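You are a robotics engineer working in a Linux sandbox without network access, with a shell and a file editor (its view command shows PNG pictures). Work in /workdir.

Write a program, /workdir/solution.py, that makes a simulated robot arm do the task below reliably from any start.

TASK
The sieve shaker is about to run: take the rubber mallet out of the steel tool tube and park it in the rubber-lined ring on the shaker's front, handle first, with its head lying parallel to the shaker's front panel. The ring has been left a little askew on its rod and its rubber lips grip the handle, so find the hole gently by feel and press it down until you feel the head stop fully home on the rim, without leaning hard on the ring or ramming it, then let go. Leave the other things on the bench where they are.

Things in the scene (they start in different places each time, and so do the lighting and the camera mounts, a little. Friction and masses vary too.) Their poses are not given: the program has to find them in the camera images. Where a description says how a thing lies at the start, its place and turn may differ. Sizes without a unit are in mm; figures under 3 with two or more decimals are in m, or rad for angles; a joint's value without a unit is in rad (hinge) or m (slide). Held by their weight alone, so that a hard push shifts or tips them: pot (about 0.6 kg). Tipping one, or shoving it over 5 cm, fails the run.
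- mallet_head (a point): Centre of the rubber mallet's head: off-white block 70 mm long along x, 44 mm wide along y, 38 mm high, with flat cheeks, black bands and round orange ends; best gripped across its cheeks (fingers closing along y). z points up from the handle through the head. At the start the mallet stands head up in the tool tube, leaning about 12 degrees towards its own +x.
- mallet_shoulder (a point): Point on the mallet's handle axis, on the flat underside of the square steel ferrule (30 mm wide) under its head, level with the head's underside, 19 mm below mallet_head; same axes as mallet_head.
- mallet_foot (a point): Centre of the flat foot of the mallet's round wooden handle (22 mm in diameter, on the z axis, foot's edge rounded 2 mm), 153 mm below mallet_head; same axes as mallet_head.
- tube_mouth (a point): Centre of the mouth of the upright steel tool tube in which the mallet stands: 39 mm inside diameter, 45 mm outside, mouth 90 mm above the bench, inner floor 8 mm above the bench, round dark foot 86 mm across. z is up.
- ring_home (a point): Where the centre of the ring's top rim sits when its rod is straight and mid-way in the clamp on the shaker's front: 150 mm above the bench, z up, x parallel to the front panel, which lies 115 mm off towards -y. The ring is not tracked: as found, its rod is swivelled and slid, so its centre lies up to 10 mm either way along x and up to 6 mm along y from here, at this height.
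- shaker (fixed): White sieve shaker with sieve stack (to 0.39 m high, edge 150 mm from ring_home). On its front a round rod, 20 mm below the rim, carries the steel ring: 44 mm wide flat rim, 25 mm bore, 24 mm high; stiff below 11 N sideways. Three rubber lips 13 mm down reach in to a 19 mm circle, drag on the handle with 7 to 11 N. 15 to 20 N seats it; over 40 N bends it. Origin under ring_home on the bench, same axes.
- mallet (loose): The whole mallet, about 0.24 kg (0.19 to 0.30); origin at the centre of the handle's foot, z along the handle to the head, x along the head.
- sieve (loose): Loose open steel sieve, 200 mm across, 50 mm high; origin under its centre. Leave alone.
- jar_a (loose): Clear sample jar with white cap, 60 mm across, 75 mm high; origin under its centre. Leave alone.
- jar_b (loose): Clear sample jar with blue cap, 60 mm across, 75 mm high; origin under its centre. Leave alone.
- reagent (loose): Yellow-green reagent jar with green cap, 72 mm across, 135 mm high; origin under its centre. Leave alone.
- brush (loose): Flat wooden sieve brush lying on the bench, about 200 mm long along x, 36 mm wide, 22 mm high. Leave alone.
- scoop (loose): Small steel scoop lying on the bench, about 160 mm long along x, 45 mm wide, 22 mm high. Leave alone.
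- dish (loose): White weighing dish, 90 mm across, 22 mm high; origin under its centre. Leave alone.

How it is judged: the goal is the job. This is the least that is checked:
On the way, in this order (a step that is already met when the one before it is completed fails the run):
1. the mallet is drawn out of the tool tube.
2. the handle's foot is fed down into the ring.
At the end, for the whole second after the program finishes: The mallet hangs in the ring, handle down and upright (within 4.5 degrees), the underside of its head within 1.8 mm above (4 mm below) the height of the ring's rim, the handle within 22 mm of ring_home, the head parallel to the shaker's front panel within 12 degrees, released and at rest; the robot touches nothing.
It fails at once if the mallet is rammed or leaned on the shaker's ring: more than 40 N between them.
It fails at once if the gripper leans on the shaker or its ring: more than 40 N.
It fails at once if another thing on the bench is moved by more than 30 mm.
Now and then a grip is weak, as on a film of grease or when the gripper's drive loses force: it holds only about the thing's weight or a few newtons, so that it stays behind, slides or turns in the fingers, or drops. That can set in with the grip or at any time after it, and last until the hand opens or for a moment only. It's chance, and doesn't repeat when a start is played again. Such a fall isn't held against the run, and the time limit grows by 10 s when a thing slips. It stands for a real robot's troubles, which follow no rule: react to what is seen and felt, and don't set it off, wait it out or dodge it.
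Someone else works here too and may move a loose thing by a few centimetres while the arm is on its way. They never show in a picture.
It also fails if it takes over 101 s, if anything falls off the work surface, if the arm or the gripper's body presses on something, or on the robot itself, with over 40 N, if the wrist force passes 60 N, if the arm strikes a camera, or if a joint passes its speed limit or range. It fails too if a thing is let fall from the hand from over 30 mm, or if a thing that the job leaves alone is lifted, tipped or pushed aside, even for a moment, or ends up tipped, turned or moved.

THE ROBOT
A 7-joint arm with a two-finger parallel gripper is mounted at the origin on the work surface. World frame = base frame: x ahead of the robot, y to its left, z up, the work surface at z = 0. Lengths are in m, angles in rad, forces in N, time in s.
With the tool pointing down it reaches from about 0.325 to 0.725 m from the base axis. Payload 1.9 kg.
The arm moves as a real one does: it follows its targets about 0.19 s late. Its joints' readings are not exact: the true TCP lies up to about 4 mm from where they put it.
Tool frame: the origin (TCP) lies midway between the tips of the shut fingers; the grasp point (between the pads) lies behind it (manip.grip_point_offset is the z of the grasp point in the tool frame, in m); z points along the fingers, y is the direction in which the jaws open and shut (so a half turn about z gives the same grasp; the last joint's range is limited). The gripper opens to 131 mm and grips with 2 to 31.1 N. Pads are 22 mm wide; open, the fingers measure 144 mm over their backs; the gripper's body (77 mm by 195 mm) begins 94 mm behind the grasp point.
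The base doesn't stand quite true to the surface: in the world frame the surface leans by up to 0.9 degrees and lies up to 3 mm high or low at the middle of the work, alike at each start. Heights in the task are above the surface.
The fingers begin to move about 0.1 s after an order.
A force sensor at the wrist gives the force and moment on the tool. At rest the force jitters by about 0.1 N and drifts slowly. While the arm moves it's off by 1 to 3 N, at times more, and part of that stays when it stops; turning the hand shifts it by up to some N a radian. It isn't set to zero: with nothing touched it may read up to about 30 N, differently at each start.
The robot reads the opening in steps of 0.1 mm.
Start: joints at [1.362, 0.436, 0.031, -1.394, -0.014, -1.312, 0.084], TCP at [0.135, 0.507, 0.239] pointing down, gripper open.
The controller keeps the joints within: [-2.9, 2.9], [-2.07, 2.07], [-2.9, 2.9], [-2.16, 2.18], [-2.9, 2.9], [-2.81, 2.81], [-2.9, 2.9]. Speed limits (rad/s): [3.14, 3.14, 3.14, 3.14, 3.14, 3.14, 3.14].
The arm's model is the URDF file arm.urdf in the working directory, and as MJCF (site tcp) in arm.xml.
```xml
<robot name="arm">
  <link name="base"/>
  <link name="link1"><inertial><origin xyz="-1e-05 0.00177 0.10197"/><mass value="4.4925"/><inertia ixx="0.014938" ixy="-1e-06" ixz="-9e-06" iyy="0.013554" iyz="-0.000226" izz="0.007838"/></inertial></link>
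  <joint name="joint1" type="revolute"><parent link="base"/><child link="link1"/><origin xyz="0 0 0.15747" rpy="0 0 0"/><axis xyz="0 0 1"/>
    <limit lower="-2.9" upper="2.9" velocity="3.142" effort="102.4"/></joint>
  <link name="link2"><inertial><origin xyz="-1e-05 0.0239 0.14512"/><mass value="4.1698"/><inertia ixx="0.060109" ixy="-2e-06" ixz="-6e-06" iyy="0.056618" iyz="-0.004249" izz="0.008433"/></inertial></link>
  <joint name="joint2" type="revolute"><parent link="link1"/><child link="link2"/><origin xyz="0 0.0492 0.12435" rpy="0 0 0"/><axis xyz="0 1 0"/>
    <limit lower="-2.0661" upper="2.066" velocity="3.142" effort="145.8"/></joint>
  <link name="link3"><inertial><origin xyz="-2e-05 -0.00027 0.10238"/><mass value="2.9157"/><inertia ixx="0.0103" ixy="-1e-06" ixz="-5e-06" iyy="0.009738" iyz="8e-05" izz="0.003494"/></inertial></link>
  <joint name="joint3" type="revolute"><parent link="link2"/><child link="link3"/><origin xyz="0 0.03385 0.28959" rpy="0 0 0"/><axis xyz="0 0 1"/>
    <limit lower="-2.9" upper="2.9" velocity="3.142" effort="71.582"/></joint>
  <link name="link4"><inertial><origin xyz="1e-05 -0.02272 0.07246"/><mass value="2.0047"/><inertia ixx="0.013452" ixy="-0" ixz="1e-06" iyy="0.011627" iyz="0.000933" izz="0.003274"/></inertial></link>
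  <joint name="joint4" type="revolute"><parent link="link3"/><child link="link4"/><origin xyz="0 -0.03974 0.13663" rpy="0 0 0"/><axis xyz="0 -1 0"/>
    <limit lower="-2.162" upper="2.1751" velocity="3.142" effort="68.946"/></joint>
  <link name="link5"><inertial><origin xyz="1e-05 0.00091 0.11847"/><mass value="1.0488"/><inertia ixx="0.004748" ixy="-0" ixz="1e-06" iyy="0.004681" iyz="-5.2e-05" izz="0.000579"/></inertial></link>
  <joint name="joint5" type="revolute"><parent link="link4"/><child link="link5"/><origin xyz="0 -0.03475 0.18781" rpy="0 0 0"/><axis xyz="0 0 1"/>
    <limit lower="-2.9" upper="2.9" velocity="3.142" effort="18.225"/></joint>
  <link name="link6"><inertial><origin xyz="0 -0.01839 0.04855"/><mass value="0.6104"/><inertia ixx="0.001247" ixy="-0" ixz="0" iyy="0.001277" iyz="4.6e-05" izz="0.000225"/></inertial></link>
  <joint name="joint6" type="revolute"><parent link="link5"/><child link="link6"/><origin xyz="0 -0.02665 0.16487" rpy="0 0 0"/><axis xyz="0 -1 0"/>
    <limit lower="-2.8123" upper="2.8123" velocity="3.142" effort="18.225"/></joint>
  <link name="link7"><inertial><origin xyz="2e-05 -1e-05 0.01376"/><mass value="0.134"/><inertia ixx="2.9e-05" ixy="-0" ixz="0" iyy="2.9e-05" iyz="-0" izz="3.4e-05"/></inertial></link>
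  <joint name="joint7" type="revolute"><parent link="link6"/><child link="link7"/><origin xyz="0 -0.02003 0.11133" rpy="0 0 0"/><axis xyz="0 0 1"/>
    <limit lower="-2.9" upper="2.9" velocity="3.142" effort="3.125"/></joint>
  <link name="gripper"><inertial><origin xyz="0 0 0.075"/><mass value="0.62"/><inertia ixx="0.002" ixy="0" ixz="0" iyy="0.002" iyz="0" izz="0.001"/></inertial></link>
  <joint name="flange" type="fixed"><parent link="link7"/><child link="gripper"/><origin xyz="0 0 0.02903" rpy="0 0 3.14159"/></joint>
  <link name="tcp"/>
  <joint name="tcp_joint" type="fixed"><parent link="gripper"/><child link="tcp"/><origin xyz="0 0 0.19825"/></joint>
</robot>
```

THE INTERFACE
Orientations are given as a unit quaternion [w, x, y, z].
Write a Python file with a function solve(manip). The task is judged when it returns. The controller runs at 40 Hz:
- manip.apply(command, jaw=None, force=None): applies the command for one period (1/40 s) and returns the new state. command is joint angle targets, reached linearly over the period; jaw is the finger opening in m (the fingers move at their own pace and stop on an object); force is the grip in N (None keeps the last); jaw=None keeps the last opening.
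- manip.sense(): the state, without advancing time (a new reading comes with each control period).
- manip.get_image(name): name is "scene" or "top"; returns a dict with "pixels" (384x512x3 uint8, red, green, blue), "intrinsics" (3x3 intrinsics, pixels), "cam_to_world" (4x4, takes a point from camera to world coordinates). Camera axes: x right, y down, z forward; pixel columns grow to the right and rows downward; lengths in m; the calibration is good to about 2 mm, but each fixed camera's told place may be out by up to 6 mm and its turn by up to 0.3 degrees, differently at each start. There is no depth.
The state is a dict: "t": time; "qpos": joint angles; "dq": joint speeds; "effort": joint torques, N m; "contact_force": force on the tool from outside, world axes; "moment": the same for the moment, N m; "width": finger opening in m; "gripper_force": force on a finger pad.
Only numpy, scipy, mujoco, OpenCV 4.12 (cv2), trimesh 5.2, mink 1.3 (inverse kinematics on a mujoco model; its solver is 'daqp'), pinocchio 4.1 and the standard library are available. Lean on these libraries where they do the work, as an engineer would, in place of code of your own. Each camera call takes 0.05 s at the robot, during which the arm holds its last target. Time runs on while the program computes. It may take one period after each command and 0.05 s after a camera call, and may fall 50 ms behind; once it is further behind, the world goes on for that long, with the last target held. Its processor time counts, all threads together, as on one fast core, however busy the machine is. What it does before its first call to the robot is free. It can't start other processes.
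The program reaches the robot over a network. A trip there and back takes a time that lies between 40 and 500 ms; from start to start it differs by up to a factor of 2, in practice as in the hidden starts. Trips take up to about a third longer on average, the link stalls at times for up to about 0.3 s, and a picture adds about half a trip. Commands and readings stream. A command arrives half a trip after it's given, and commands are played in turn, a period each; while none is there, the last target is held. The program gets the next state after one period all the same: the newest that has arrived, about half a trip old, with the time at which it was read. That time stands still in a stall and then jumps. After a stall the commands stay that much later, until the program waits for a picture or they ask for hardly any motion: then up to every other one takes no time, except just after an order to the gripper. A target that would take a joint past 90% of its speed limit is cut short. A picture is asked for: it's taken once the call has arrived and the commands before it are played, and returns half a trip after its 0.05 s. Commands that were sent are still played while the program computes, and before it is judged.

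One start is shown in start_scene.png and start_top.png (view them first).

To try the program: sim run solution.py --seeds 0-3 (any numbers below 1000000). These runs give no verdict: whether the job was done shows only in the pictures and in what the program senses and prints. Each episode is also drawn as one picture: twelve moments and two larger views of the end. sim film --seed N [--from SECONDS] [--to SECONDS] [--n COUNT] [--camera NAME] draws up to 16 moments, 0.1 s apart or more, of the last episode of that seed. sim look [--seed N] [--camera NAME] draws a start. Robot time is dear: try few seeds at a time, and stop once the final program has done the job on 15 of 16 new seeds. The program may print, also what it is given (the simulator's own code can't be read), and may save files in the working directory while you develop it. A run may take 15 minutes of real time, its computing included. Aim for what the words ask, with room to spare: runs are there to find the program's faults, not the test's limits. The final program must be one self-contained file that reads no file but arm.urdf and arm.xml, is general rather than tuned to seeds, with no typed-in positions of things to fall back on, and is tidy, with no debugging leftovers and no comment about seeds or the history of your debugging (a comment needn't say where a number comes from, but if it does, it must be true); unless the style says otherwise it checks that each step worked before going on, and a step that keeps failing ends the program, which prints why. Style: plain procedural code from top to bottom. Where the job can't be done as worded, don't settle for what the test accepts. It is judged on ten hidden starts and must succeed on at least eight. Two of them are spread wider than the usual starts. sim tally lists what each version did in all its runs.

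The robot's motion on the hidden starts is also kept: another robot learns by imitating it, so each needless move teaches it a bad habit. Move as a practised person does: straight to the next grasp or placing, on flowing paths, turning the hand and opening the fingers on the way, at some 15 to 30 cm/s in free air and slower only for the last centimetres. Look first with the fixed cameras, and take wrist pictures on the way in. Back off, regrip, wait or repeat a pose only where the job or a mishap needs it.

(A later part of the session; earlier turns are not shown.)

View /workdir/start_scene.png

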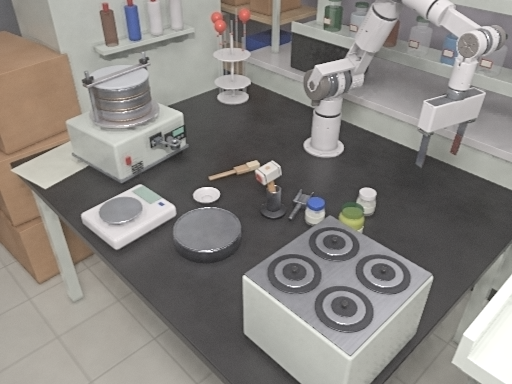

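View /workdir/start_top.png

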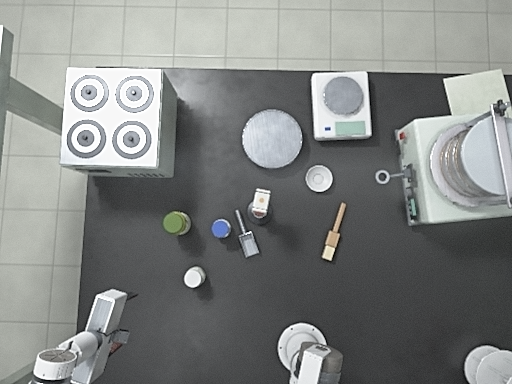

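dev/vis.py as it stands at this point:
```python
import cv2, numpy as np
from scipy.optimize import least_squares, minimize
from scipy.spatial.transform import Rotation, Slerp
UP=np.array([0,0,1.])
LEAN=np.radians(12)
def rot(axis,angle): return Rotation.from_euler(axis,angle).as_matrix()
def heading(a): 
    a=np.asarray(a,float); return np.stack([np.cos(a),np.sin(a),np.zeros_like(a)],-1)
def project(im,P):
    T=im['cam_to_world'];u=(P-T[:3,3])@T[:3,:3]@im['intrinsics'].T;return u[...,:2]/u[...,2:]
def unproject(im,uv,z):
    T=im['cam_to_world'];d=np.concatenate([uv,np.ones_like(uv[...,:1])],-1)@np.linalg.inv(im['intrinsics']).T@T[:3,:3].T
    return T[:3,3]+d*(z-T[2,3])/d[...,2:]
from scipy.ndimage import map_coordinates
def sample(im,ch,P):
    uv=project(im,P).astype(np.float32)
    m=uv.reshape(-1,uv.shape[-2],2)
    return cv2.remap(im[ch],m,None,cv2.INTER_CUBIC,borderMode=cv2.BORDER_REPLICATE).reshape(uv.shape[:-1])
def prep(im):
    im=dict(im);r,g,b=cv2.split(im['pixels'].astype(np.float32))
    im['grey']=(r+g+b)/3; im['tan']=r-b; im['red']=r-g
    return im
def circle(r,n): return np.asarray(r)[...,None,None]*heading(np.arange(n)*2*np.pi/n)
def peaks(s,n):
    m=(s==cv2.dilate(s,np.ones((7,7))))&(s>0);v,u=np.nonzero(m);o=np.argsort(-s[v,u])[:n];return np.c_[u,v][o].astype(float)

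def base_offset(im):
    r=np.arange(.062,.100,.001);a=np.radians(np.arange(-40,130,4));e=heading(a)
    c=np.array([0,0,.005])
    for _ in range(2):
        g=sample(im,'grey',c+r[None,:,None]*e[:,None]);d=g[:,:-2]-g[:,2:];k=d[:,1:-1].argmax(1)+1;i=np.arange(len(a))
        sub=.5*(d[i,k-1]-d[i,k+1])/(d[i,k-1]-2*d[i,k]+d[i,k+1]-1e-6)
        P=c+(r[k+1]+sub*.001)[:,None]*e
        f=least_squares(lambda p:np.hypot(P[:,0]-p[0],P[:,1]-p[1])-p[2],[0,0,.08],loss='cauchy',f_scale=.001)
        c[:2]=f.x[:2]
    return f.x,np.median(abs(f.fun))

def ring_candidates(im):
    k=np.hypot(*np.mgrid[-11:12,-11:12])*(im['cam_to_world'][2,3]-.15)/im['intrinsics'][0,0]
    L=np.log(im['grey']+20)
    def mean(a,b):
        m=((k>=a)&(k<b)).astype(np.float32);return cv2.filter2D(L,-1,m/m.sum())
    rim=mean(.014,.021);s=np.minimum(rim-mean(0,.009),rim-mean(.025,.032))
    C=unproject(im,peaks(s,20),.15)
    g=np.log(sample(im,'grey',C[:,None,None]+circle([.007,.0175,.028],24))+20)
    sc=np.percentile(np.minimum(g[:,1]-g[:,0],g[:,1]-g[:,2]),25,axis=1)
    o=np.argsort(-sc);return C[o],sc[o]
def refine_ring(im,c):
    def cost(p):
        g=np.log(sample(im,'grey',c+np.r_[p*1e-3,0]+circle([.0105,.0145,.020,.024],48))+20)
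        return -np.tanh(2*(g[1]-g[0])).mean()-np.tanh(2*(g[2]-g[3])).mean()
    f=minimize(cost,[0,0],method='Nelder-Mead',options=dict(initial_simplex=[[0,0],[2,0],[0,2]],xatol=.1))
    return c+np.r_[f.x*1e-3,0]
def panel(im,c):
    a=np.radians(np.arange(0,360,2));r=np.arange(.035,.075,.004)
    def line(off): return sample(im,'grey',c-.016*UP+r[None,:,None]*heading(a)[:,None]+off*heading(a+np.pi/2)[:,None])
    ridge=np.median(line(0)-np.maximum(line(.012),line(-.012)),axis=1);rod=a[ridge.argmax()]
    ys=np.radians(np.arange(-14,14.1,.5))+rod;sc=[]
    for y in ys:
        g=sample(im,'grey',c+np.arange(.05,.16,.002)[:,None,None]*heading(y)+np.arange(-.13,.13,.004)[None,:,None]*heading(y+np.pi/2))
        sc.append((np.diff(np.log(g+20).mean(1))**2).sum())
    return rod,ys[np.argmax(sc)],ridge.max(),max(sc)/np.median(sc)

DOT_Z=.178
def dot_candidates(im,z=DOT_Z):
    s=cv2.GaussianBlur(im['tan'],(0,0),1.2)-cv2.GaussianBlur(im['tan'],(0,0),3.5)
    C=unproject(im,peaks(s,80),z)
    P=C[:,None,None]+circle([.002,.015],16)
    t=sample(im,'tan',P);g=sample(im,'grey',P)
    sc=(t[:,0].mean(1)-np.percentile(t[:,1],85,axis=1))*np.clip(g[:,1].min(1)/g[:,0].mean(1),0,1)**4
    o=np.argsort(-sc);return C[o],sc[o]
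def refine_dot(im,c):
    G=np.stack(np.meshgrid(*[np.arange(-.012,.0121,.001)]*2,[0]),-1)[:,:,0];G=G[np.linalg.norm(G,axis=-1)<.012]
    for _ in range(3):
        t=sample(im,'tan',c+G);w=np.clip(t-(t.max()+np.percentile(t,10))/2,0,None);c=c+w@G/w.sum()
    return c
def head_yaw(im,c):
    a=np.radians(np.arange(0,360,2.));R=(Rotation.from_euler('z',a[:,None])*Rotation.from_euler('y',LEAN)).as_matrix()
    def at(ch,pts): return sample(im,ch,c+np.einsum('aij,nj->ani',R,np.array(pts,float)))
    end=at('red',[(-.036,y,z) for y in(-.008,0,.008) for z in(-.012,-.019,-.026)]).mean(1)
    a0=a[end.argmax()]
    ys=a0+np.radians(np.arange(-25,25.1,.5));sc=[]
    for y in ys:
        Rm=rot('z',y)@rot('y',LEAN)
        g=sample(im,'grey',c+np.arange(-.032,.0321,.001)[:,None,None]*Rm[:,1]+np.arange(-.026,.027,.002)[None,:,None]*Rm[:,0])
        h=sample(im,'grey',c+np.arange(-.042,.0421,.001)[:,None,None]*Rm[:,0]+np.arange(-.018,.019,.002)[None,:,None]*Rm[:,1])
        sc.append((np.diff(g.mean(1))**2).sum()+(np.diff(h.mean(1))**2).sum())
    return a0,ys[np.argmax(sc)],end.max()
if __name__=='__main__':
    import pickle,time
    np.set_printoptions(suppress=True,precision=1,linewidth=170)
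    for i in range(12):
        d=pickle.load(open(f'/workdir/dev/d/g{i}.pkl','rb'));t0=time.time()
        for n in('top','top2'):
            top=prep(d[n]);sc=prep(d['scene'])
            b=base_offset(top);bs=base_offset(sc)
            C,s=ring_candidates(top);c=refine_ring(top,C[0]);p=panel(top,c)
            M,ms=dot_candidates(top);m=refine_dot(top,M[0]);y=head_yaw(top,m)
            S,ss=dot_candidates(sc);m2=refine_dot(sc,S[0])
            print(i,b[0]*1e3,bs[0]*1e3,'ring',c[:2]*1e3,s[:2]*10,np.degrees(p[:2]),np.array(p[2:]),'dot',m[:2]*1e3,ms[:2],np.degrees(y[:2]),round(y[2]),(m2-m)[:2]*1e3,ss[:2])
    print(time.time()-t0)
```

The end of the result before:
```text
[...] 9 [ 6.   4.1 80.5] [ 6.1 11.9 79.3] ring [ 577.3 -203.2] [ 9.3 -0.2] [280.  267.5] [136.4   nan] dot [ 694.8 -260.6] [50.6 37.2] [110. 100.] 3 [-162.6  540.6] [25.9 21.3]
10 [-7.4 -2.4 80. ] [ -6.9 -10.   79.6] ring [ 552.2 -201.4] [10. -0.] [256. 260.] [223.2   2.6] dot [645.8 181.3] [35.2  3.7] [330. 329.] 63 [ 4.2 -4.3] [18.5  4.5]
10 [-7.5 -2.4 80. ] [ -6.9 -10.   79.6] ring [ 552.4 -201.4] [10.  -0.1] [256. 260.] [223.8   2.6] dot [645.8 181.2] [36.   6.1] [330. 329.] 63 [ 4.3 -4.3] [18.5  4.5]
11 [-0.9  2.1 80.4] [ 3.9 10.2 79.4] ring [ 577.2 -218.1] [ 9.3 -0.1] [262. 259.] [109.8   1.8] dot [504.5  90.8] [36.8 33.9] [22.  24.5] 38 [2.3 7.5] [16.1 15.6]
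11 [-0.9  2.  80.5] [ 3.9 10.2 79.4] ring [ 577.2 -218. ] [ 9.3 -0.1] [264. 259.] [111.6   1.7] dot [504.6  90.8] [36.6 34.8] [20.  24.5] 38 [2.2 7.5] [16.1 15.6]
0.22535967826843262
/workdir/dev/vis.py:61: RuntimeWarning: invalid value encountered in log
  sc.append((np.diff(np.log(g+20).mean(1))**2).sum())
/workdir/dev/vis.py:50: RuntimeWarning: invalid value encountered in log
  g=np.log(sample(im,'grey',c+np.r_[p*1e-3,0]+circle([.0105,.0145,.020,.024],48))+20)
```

```bash
cd /workdir; cat > dev/exp1.py <<'E'
import numpy as np, mujoco, mink, pickle, time
from types import SimpleNamespace
exec(open('/workdir/dev/vis.py').read().split("if __name__")[0])
DT=1/40
def fk(arm,q):
    arm.fk.update(q);T=arm.fk.get_transform_frame_to_world('tcp','site');return T.translation(),T.rotation().as_matrix()
def send(arm,p,R,jaw=None,force=None):
    arm.task.set_target(mink.SE3.from_rotation_and_translation(mink.SO3.from_matrix(R),p))
    for _ in range(2):
        arm.ik.integrate_inplace(mink.solve_ik(arm.ik,[arm.task,arm.post],DT,'daqp',1e-5,limits=arm.lim),DT)
    arm.p,arm.R=p,R
    arm.s=arm.manip.apply(arm.ik.q,jaw,force);arm.log.append((arm.tag,p.copy(),R.copy(),arm.ik.q,arm.s))
def glide(arm,legs,jaw=None):
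    p0,R0=arm.p,arm.R;st=[];p,R=p0,R0
    for t0,T,pk,Rk in legs:
        st.append((t0,T,pk-p,Rotation.from_matrix(Rk@R.T).as_rotvec()));p,R=pk,Rk
    for t in np.arange(1,np.ceil(max(a+b for a,b,*_ in st)/DT)+1)*DT:
        p,R=p0,R0
        for t0,T,dp,dr in st:
            u=np.clip((t-t0)/T,0,1);s=u**3*(10-15*u+6*u*u);p=p+s*dp;R=Rotation.from_rotvec(s*dr).as_matrix()@R
        send(arm,p,R,jaw);jaw=None
def hold(arm,T,jaw=None,force=None):
    for _ in range(round(T/DT)): send(arm,arm.p,arm.R,jaw,force);jaw=force=None
def solve(manip):
    m=mujoco.MjModel.from_xml_path('arm.xml')
    arm=SimpleNamespace(manip=manip,ik=mink.Configuration(m),fk=mink.Configuration(m),task=mink.FrameTask('tcp','site',1,.5),post=mink.PostureTask(m,np.array([0,0,1,0,1,0,0])*.01),lim=[mink.ConfigurationLimit(m)],log=[],tag='')
    ims=[]
    def pic(n):
        im=manip.get_image(n);ims.append((arm.tag,n,im,manip.sense(),arm.p,arm.R));return prep(im)
    try:
        q=manip.sense()['qpos'];arm.ik.update(q);arm.post.set_target(np.zeros(7));arm.p,arm.R=fk(arm,q)
        top=pic('top');sc=pic('scene')
        b=np.r_[base_offset(top)[0][:2],0]
        ring=refine_ring(top,ring_candidates(top)[0][0]);rod=panel(top,ring)[0];ring-=b
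        dot=refine_dot(top,dot_candidates(top)[0][0]);yaw=head_yaw(top,dot)[1];dot-=b
        Rm=rot('z',yaw)@rot('y',LEAN);head=dot-.019*Rm[:,2]
        print(arm.R)
        Rg=rot('z',yaw)@np.diag([-1,1,-1.])
        if (Rg[:,1]@rot('z',-1.)@arm.R[:,1])<0:Rg=Rg@rot('z',np.pi)
        g=head-.0115*UP
        arm.tag='approach';glide(arm,[(0,2.6,g+.065*UP,Rg)],jaw=.08);hold(arm,.3);pic('scene');pic('top')
        arm.tag='down';glide(arm,[(0,.9,g,Rg)]);arm.tag='close';hold(arm,1.2,.0,31);pic('scene')
        A=Rm.T@Rg;off=Rm.T@(g-head)
        def tool(h,R): return h+R@off,R@A
        tube=head-.0235*heading(yaw);Ru=rot('z',yaw);Rr=rot('z',rod+np.pi/2)
        arm.tag='lift';glide(arm,[(0,.9,*tool(tube+.02*UP,Ru)),(.2,1.3,*tool(tube*[1,1,0]+.335*UP,Ru))]);hold(arm,.3);pic('scene');pic('top')
        arm.tag='carry';glide(arm,[(0,2,*tool(ring+.173*UP,Rr))]);hold(arm,.5);pic('scene');pic('top')
        for k,d in enumerate([(0,.009,0),(.009,0,0),(0,-.009,0),(-.009,0,0),(0,0,0)]):
            arm.tag=f'side{k}';glide(arm,[(0,.7,*tool(ring+.161*UP+d,Rr))]);hold(arm,.9)
            f0=np.mean([l[4]['contact_force'] for l in arm.log[-10:]],0);arm.tag=f'probe{k}'
            for i in range(200):
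                send(arm,arm.p-.004*DT*UP,arm.R)
                if arm.s['contact_force'][2]-f0[2]>2.5:break
            arm.tag=f'hold{k}';hold(arm,1.2);print(k,i,arm.s['contact_force']-f0,arm.p);pic('scene')
            arm.tag=f'up{k}';glide(arm,[(0,.7,*tool(ring+.161*UP+d,Rr))])
    finally:
        pickle.dump(dict(log=arm.log,ims=ims,ring=ring,head=head,yaw=yaw),open('dev/exp_%d.pkl'%time.time_ns(),'wb'))
E
sed -i 's/return cv2.remap(im\[ch\],m,None,cv2.INTER_CUBIC,borderMode=cv2.BORDER_REPLICATE).reshape(uv.shape\[:-1\])/v=cv2.remap(im[ch],m,None,cv2.INTER_CUBIC,borderMode=cv2.BORDER_REPLICATE).reshape(uv.shape[:-1]);return np.maximum(v,0) if ch=="grey" else v/' dev/vis.py; python dev/vis.py | awk 'NR%2' | grep -o "ring.*dot"; sim run dev/exp1.py --seeds 3
```

```text
ring [ 553.4 -209. ] [9.5 0.1] [254. 255.] [152.5   2. ] dot
ring [ 536.3 -172. ] [ 9.  -0.1] [254. 259.] [119.6   1.7] dot
ring [ 506.7 -202.6] [ 8.6 -0.2] [260.  258.5] [135.    2.5] dot
ring [ 570.7 -186.1] [ 9.3 -0.2] [260.  257.5] [207.    2.6] dot
ring [ 559.5 -152.2] [7.7 0.1] [282. 279.] [70.9  2.2] dot
ring [ 519.  -183.9] [ 8.2 -0. ] [262.  258.5] [137.2   2. ] dot
ring [ 537.4 -142.3] [8.4 0.1] [268.  263.5] [91.6  1.9] dot
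ring [ 526.6 -209.7] [ 8.6 -0.2] [270.  265.5] [128.4   2.3] dot
ring [ 503.8 -130.5] [ 9.5 -0.1] [280. 278.] [230.2   2.1] dot
ring [ 577.3 -203.2] [ 9.5 -0.2] [280.  276.5] [137.2   1.8] dot
ring [ 552.2 -201.4] [10. -0.] [256. 260.] [223.2   2.6] dot
ring [ 577.2 -218.1] [ 9.3 -0.1] [262. 259.] [109.8   1.8] dot
seed 3: ran (51.98 s, 0.07 s of it while the program computed)
  peaks (forces smoothed over 0.04 s; joint_speed as a share of its limit): {'wrist_N': 7.26, 'joint_speed': 0.26}
  printed:
    [[ 0.25703556  0.96639213 -0.0043561 ]
     [ 0.96635483 -0.25706493 -0.008716  ]
     [-0.00954287 -0.00196921 -0.99995253]]
    0 140 [-0.64615484  1.34201146  7.79204875] [ 0.56157231 -0.13875073  0.2856513 ]
    1 140 [-1.10737137  1.3413908   7.63189403] [ 0.57057231 -0.14775073  0.2856513 ]
    2 137 [-1.1718617   1.14630424  7.921393  ] [ 0.56157231 -0.15675073  0.2859513 ]
    3 140 [-1.08990521  1.42536887  7.89166286] [ 0.55257231 -0.14775073  0.2856513 ]
    4 148 [-0.36619489  1.03308456  7.81373347] [ 0.56157231 -0.14775073  0.2848513 ]
seed 3 drawn, picture: /workdir/pics/film_13_3.png
1 run
```

```bash
cd /workdir; python -c "import matplotlib" ; cat > dev/pl.py <<'E'
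import pickle,glob,sys,numpy as np,cv2,mujoco
np.set_printoptions(suppress=True,precision=2,linewidth=190)
m=mujoco.MjModel.from_xml_path('/workdir/arm.xml');dd=mujoco.MjData(m)
def fk(q):
    dd.qpos[:]=q;mujoco.mj_kinematics(m,dd);return dd.site_xpos[0].copy(),dd.site_xmat[0].reshape(3,3).copy()
def plot(t,series,name,W=1500,H=190):
    out=[]
    for lab,Y in series:
        Y=np.asarray(Y,float).reshape(len(t),-1);im=np.full((H,W,3),255,'u1');lo,hi=Y.min(),Y.max()+1e-9
        for s in np.arange(np.ceil(t[0]),t[-1]): 
            x=int((s-t[0])/(t[-1]-t[0])*(W-1));cv2.line(im,(x,0),(x,H),(225,225,225));cv2.putText(im,'%d'%s,(x,H-3),0,.35,(0,0,0))
        if lo<0<hi: y=int(H-8-(0-lo)/(hi-lo)*(H-16));cv2.line(im,(0,y),(W,y),(200,200,200))
        for k in range(Y.shape[1]):
            cv2.polylines(im,[np.c_[(t-t[0])/(t[-1]-t[0])*(W-1),H-8-(Y[:,k]-lo)/(hi-lo)*(H-16)].astype('i4')],False,[(0,0,220),(0,160,0),(220,0,0),(0,0,0)][k%4])
        cv2.putText(im,f'{lab} [{lo:.3f},{hi:.3f}]',(5,14),0,.5,(0,0,0));im[-1]=0;out.append(im)
    cv2.imwrite(name,np.vstack(out))
E
cat > dev/a2.py <<'E'
from pl import *
from vis import *
L=pickle.load(open(sorted(glob.glob('exp_*.pkl'))[-1],'rb'));log=L['log']
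t=np.array([l[4]['t'] for l in log]);P=np.array([l[1] for l in log]);Q=np.array([fk(l[4]['qpos'])[0] for l in log]);F=np.array([l[4]['contact_force'] for l in log]);M=np.array([l[4]['moment'] for l in log])
i0=[l[0] for l in log].index('side0')
plot(t,[('F',F-F[0]),('M',M-M[0]),('err',np.clip((Q-P)*1e3,-8,8)),('z',np.c_[P[:,2],Q[:,2]]),('w',[l[4]['width'] for l in log]),('gf',[l[4]['gripper_force'] for l in log])],'o.png')
s=slice(i0,i0+620)
plot(t[s],[('F',F[s]-F[i0]),('M',M[s]-M[i0]),('err',(Q-P)[s]*1e3),('z',np.c_[P[s,2],Q[s,2]])],'o2.png',H=260)
T=[]
for tag,n,im,s,p,R in L['ims'][2:10]:
    u=project(im,p-[0,0,.04]).astype(int);print(tag,n,s['t'],s['width'])
    T.append(cv2.resize(cv2.getRectSubPix(im['pixels'],(96,128),tuple(map(float,u+.5)))[...,::-1],None,fx=4,fy=4,interpolation=cv2.INTER_CUBIC))
cv2.imwrite('o3.png',np.vstack([np.hstack(T[:4]),np.hstack(T[4:])]))
E
cd dev; python a2.py
```

View /workdir/pics/film_13_3.png

View /workdir/dev/o.png

View /workdir/dev/o2.png

View /workdir/dev/o3.png

```text
approach scene 4.0917 0.08000399999999999
approach top 4.5 0.08000399999999999
close scene 7.05 0.043731
lift scene 9.2583 0.043731
lift top 9.7167 0.043731
carry scene 12.65 0.043731
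carry top 13.025 0.043731
hold0 scene 19.8167 0.043731
Traceback (most recent call last):
  File "<string>", line 1, in <module>
    import matplotlib
ModuleNotFoundError: No module named 'matplotlib'
```

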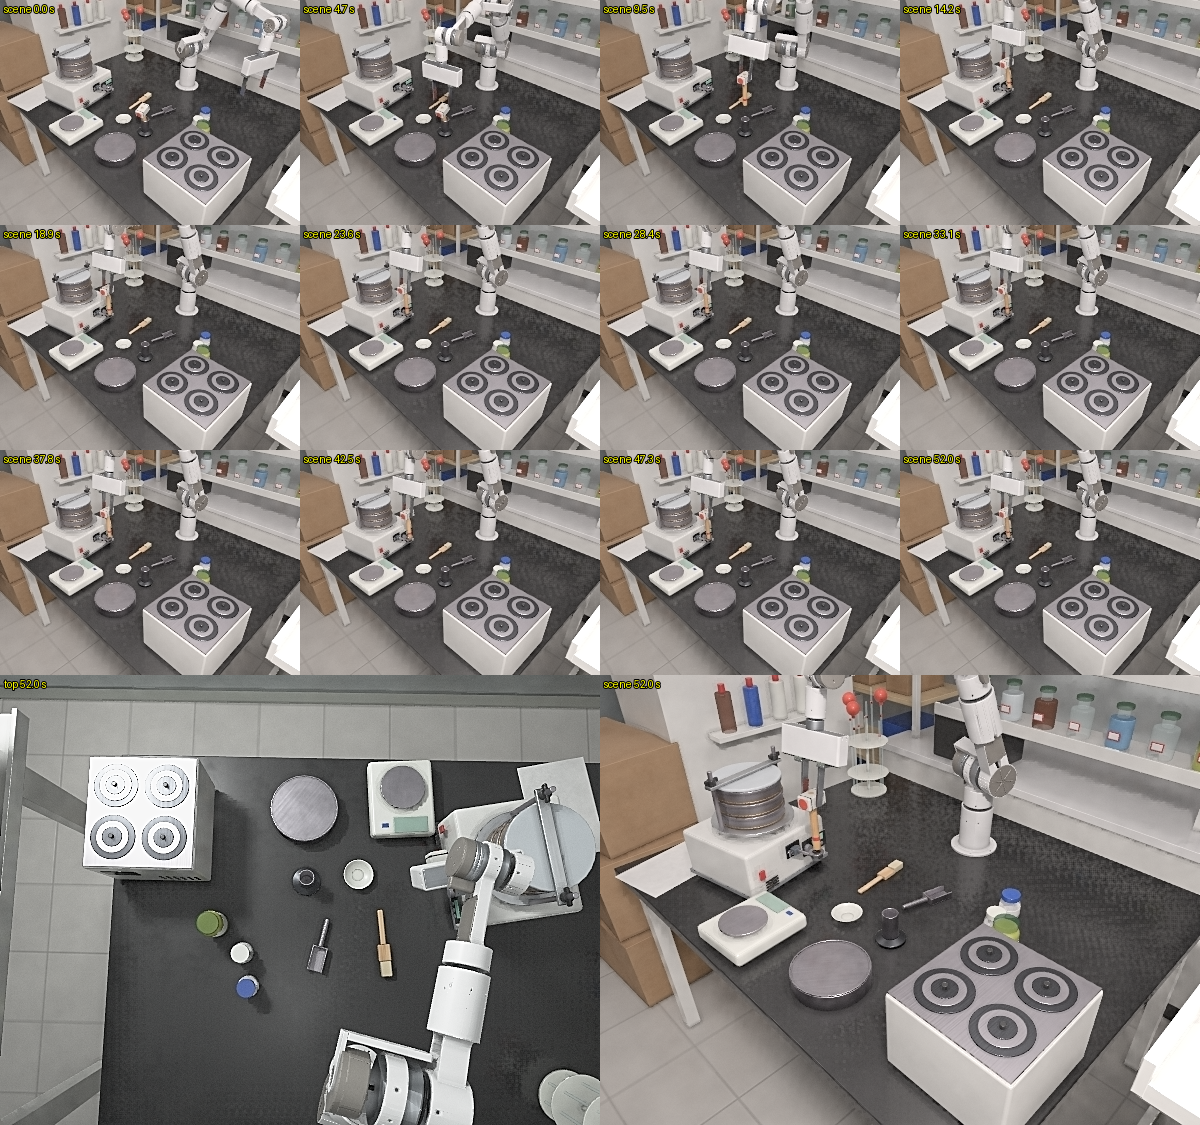

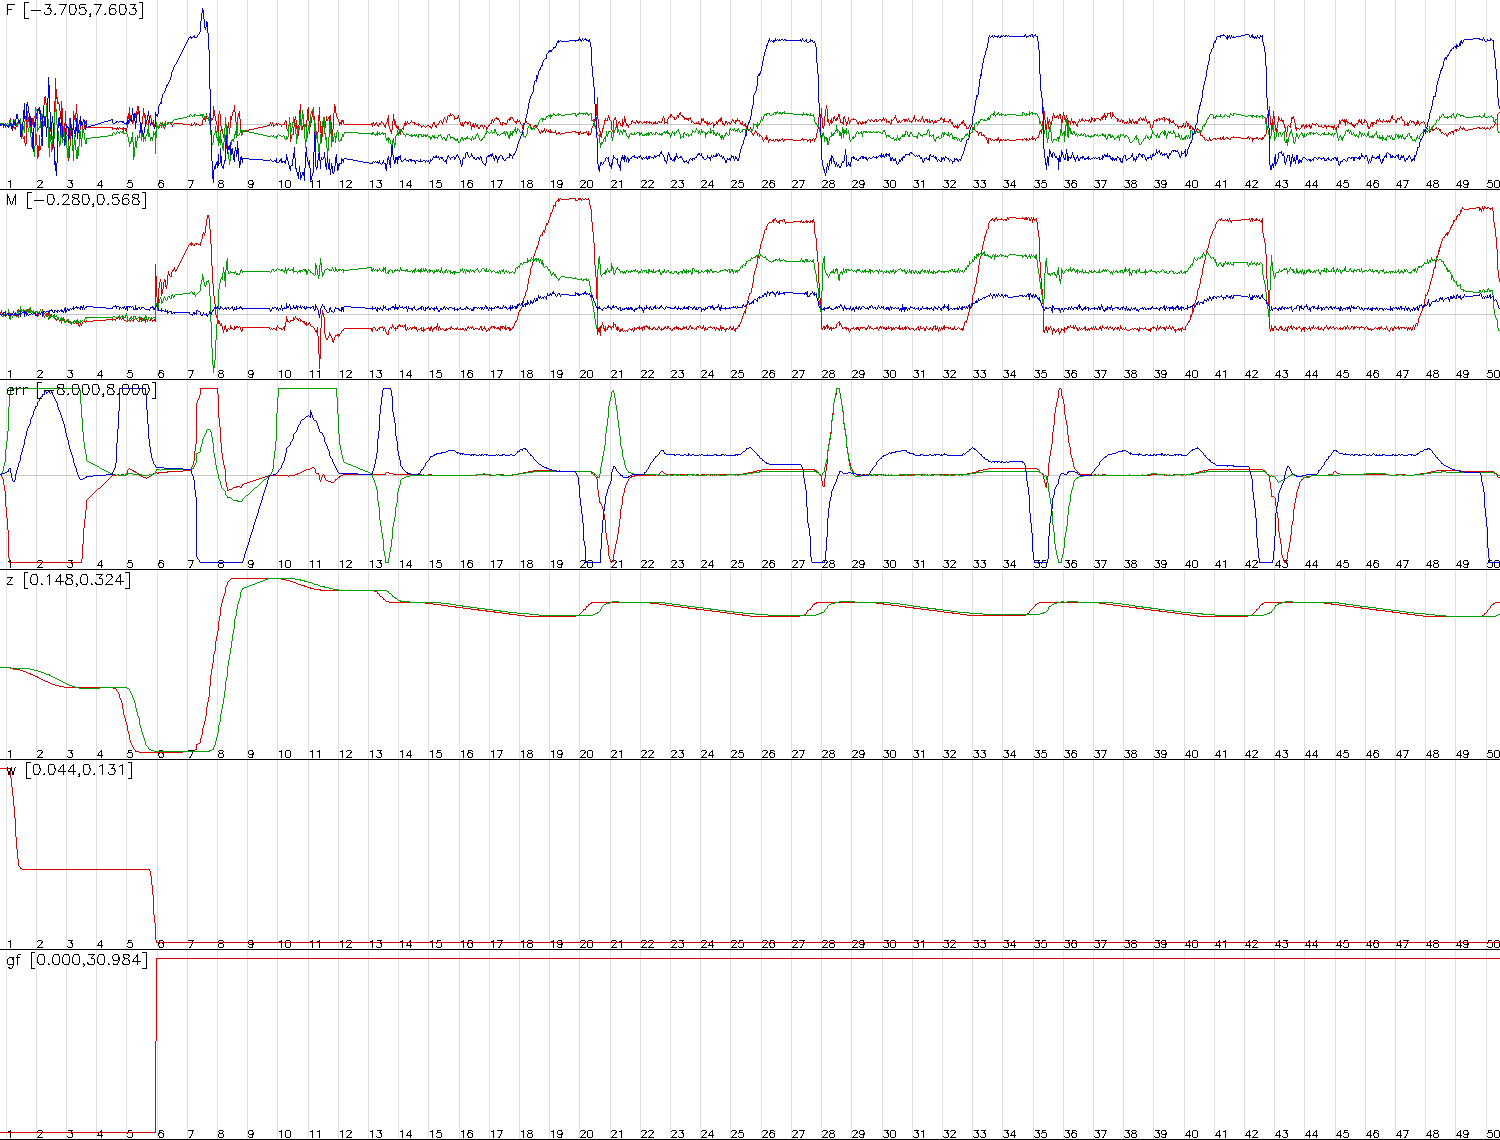

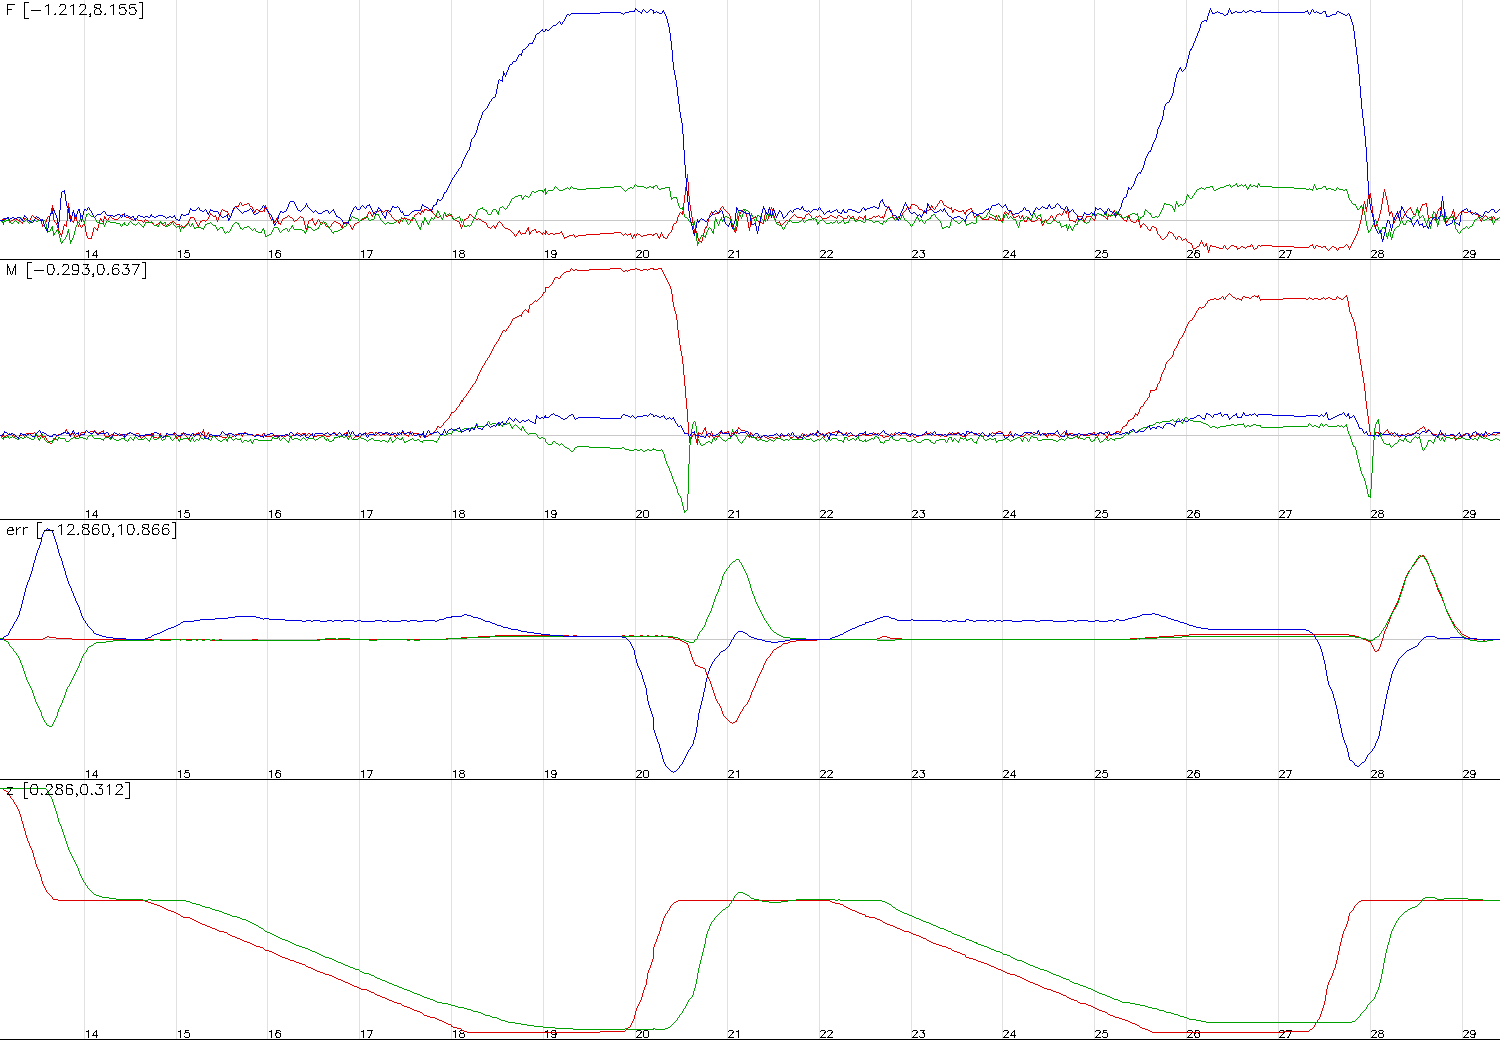

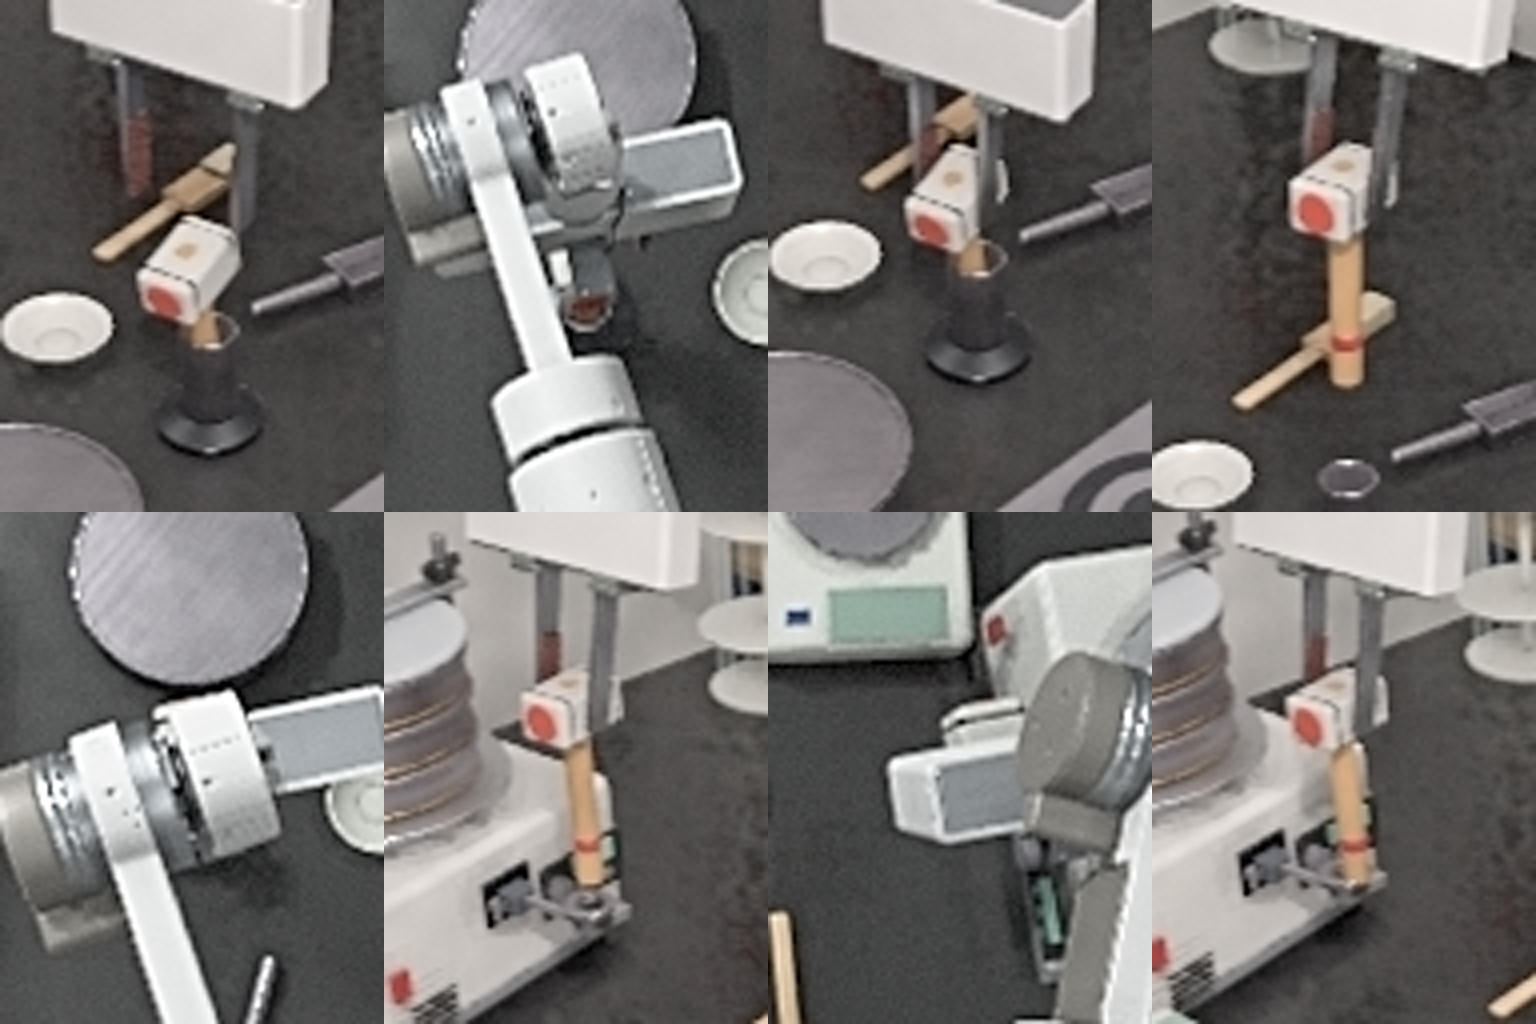

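```bash
cd /workdir/dev; cat > a3.py <<'E'
from pl import *
from vis import *
L=pickle.load(open(sorted(glob.glob('exp_*.pkl'))[0],'rb'));log=L['log']
tg=np.array([l[0] for l in log]);t=np.array([l[4]['t'] for l in log]);F=np.array([l[4]['contact_force'] for l in log]);M=np.array([l[4]['moment'] for l in log])
for k in range(5):
    a=np.nonzero(tg==f'probe{k}')[0];b=np.nonzero(tg==f'hold{k}')[0][-10:];
    for z in (a[-70:-45],a[:15]):
        dF=F[b].mean(0)-F[z].mean(0);dM=M[b].mean(0)-M[z].mean(0);p,R=fk(log[b[-1]][4]['qpos']);fl=p-.19825*R[:,2]
        rz=.15-fl[2];rx=(rz*dF[0]-dM[1])/dF[2];ry=(dM[0]+rz*dF[1])/dF[2]
        print(k,dF,dM,'c',(fl[:2]+[rx,ry]-L['ring'][:2])*1e3,'Mz',rx*dF[1]-ry*dF[0],p*1e3,M[z].std(0)*100,F[z].std(0))
    Z=np.array([fk(log[i][4]['qpos'])[0][2] for i in range(a[-40],b[-1],5)]);print(Z*1e3);print(F[a[-40]:b[-1]:5,2]-F[a[:15],2].mean())
T=[]
for i in range(12):
    d=pickle.load(open(f'd/g{i}.pkl','rb'));top=prep(d['top']);sc=prep(d['scene'])
    c=refine_ring(top,ring_candidates(top)[0][0])-np.r_[base_offset(top)[0][:2],0]
    u=project(sc,c)+project(sc,np.r_[base_offset(sc)[0][:2],.005])-project(sc,np.array([0,0,.005]))
    w=cv2.resize(cv2.getRectSubPix(sc['pixels'],(48,48),tuple(map(float,u)))[...,::-1],None,fx=8,fy=8,interpolation=cv2.INTER_CUBIC)
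    for q in project(sc,c+circle(.022,12))-project(sc,c): cv2.circle(w,tuple((192+q*8).astype(int)),1,(0,255,0))
    T.append(w)
cv2.imwrite('o.png',np.vstack([np.hstack(T[r*4:r*4+4]) for r in range(3)]))
T=[]
for tag,n,im,s,p,R in L['ims'][-5:]+[L['ims'][7]]:
    u=project(im,L['ring'])
    T.append(cv2.resize(cv2.getRectSubPix(im['pixels'],(40,48),tuple(map(float,u)))[...,::-1],None,fx=10,fy=10,interpolation=cv2.INTER_CUBIC))
cv2.imwrite('o3.png',np.vstack([np.hstack(T[:3]),np.hstack(T[3:])]))
E
python a3.py
```

View /workdir/dev/o.png

View /workdir/dev/o3.png

```text
0 [-0.46  1.39  7.51] [ 0.62 -0.03  0.07] c [-13.23  22.6 ] Mz 0.044011228405739594 [ 561.93 -138.39  285.96] [0.67 0.61 0.59] [0.11 0.19 0.19]
0 [-0.45  1.36  7.66] [ 0.62 -0.03  0.07] c [-13.9   23.81] Mz 0.042698343058534996 [ 561.93 -138.39  285.96] [0.62 0.69 0.49] [0.06 0.07 0.06]
[291.39 290.85 290.4  289.89 289.42 288.86 288.68 288.32 288.03 287.6  287.23 286.85 286.6  286.37 286.22 286.14 286.03 285.96]
[0.35 0.22 0.15 0.19 0.46 0.46 0.99 1.88 2.6  3.98 4.57 5.59 5.96 6.6  7.08 7.16 7.39 7.81]
1 [-1.09  1.26  7.59] [0.52 0.05 0.07] c [11.82  6.04] Mz 0.06639339416055899 [ 571.09 -147.42  286.63] [0.6  0.58 0.62] [0.13 0.13 0.13]
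1 [-1.12  1.36  7.67] [0.52 0.05 0.07] c [12.64  1.71] Mz 0.06695792952689325 [ 571.09 -147.42  286.63] [0.59 0.6  0.53] [0.06 0.07 0.06]
[291.36 290.86 290.39 289.88 289.43 288.93 288.69 288.47 288.11 287.79 287.43 287.04 286.79 286.63 286.63 286.63 286.62 286.63]
[ 0.07 -0.1  -0.13  0.08  0.09  0.1   0.97  1.67  2.85  4.12  5.42  6.22  7.26  7.61  7.5   7.66  7.66  7.67]
2 [-1.22  1.35  7.93] [0.53 0.08 0.06] c [ 3.53 -5.73] Mz 0.06934104556111048 [ 562.17 -156.4   287.15] [0.73 0.61 0.51] [0.09 0.18 0.12]
2 [-1.26  1.12  7.88] [0.53 0.07 0.06] c [5.73 3.65] Mz 0.07469996503866103 [ 562.17 -156.4   287.15] [0.49 0.63 0.59] [0.05 0.03 0.05]
[291.72 291.15 290.66 290.19 289.66 289.15 288.89 288.68 288.42 288.12 287.84 287.47 287.24 287.16 287.15 287.14 287.14 287.15]
[-0.03 -0.06 -0.21 -0.05 -0.25  0.1   0.91  1.65  2.69  3.93  5.37  6.56  7.67  7.87  7.85  7.77  7.92  7.82]
3 [-1.09  1.3   7.66] [0.53 0.04 0.06] c [-4.86  4.86] Mz 0.06841307362770875 [ 553.1  -147.4   286.48] [0.61 0.57 0.39] [0.19 0.15 0.18]
3 [-1.23  1.29  7.88] [0.52 0.04 0.06] c [-0.03  4.63] Mz 0.07580469539094697 [ 553.1  -147.4   286.48] [0.69 0.42 0.62] [0.09 0.05 0.07]
[291.4  290.86 290.39 289.92 289.38 288.92 288.72 288.42 288.06 287.75 287.41 287.01 286.75 286.52 286.49 286.48 286.48 286.48]
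[0.   0.53 0.49 0.15 0.34 0.29 1.   1.75 2.89 3.99 5.08 6.67 7.2  7.9  7.86 7.99 7.84 7.83]
4 [-0.55  1.43  7.47] [ 0.57 -0.08  0.06] c [-2.98  6.02] Mz 0.05736918656634097 [ 561.92 -147.52  285.12] [0.61 0.45 0.5 ] [0.11 0.13 0.17]
4 [-0.17  1.2   7.58] [ 0.57 -0.09  0.05] c [-19.25  15.31] Mz 0.02616786777646313 [ 561.92 -147.52  285.12] [0.61 0.66 0.61] [0.06 0.04 0.06]
[290.65 290.05 289.59 289.06 288.55 288.27 287.93 287.62 287.24 286.81 286.43 286.   285.77 285.54 285.4  285.28 285.19 285.13]
[-0.06  0.19 -0.   -0.05  0.22  0.77  1.39  1.91  2.86  4.04  4.96  5.86  6.49  6.75  7.17  7.42  7.6   7.61]
```

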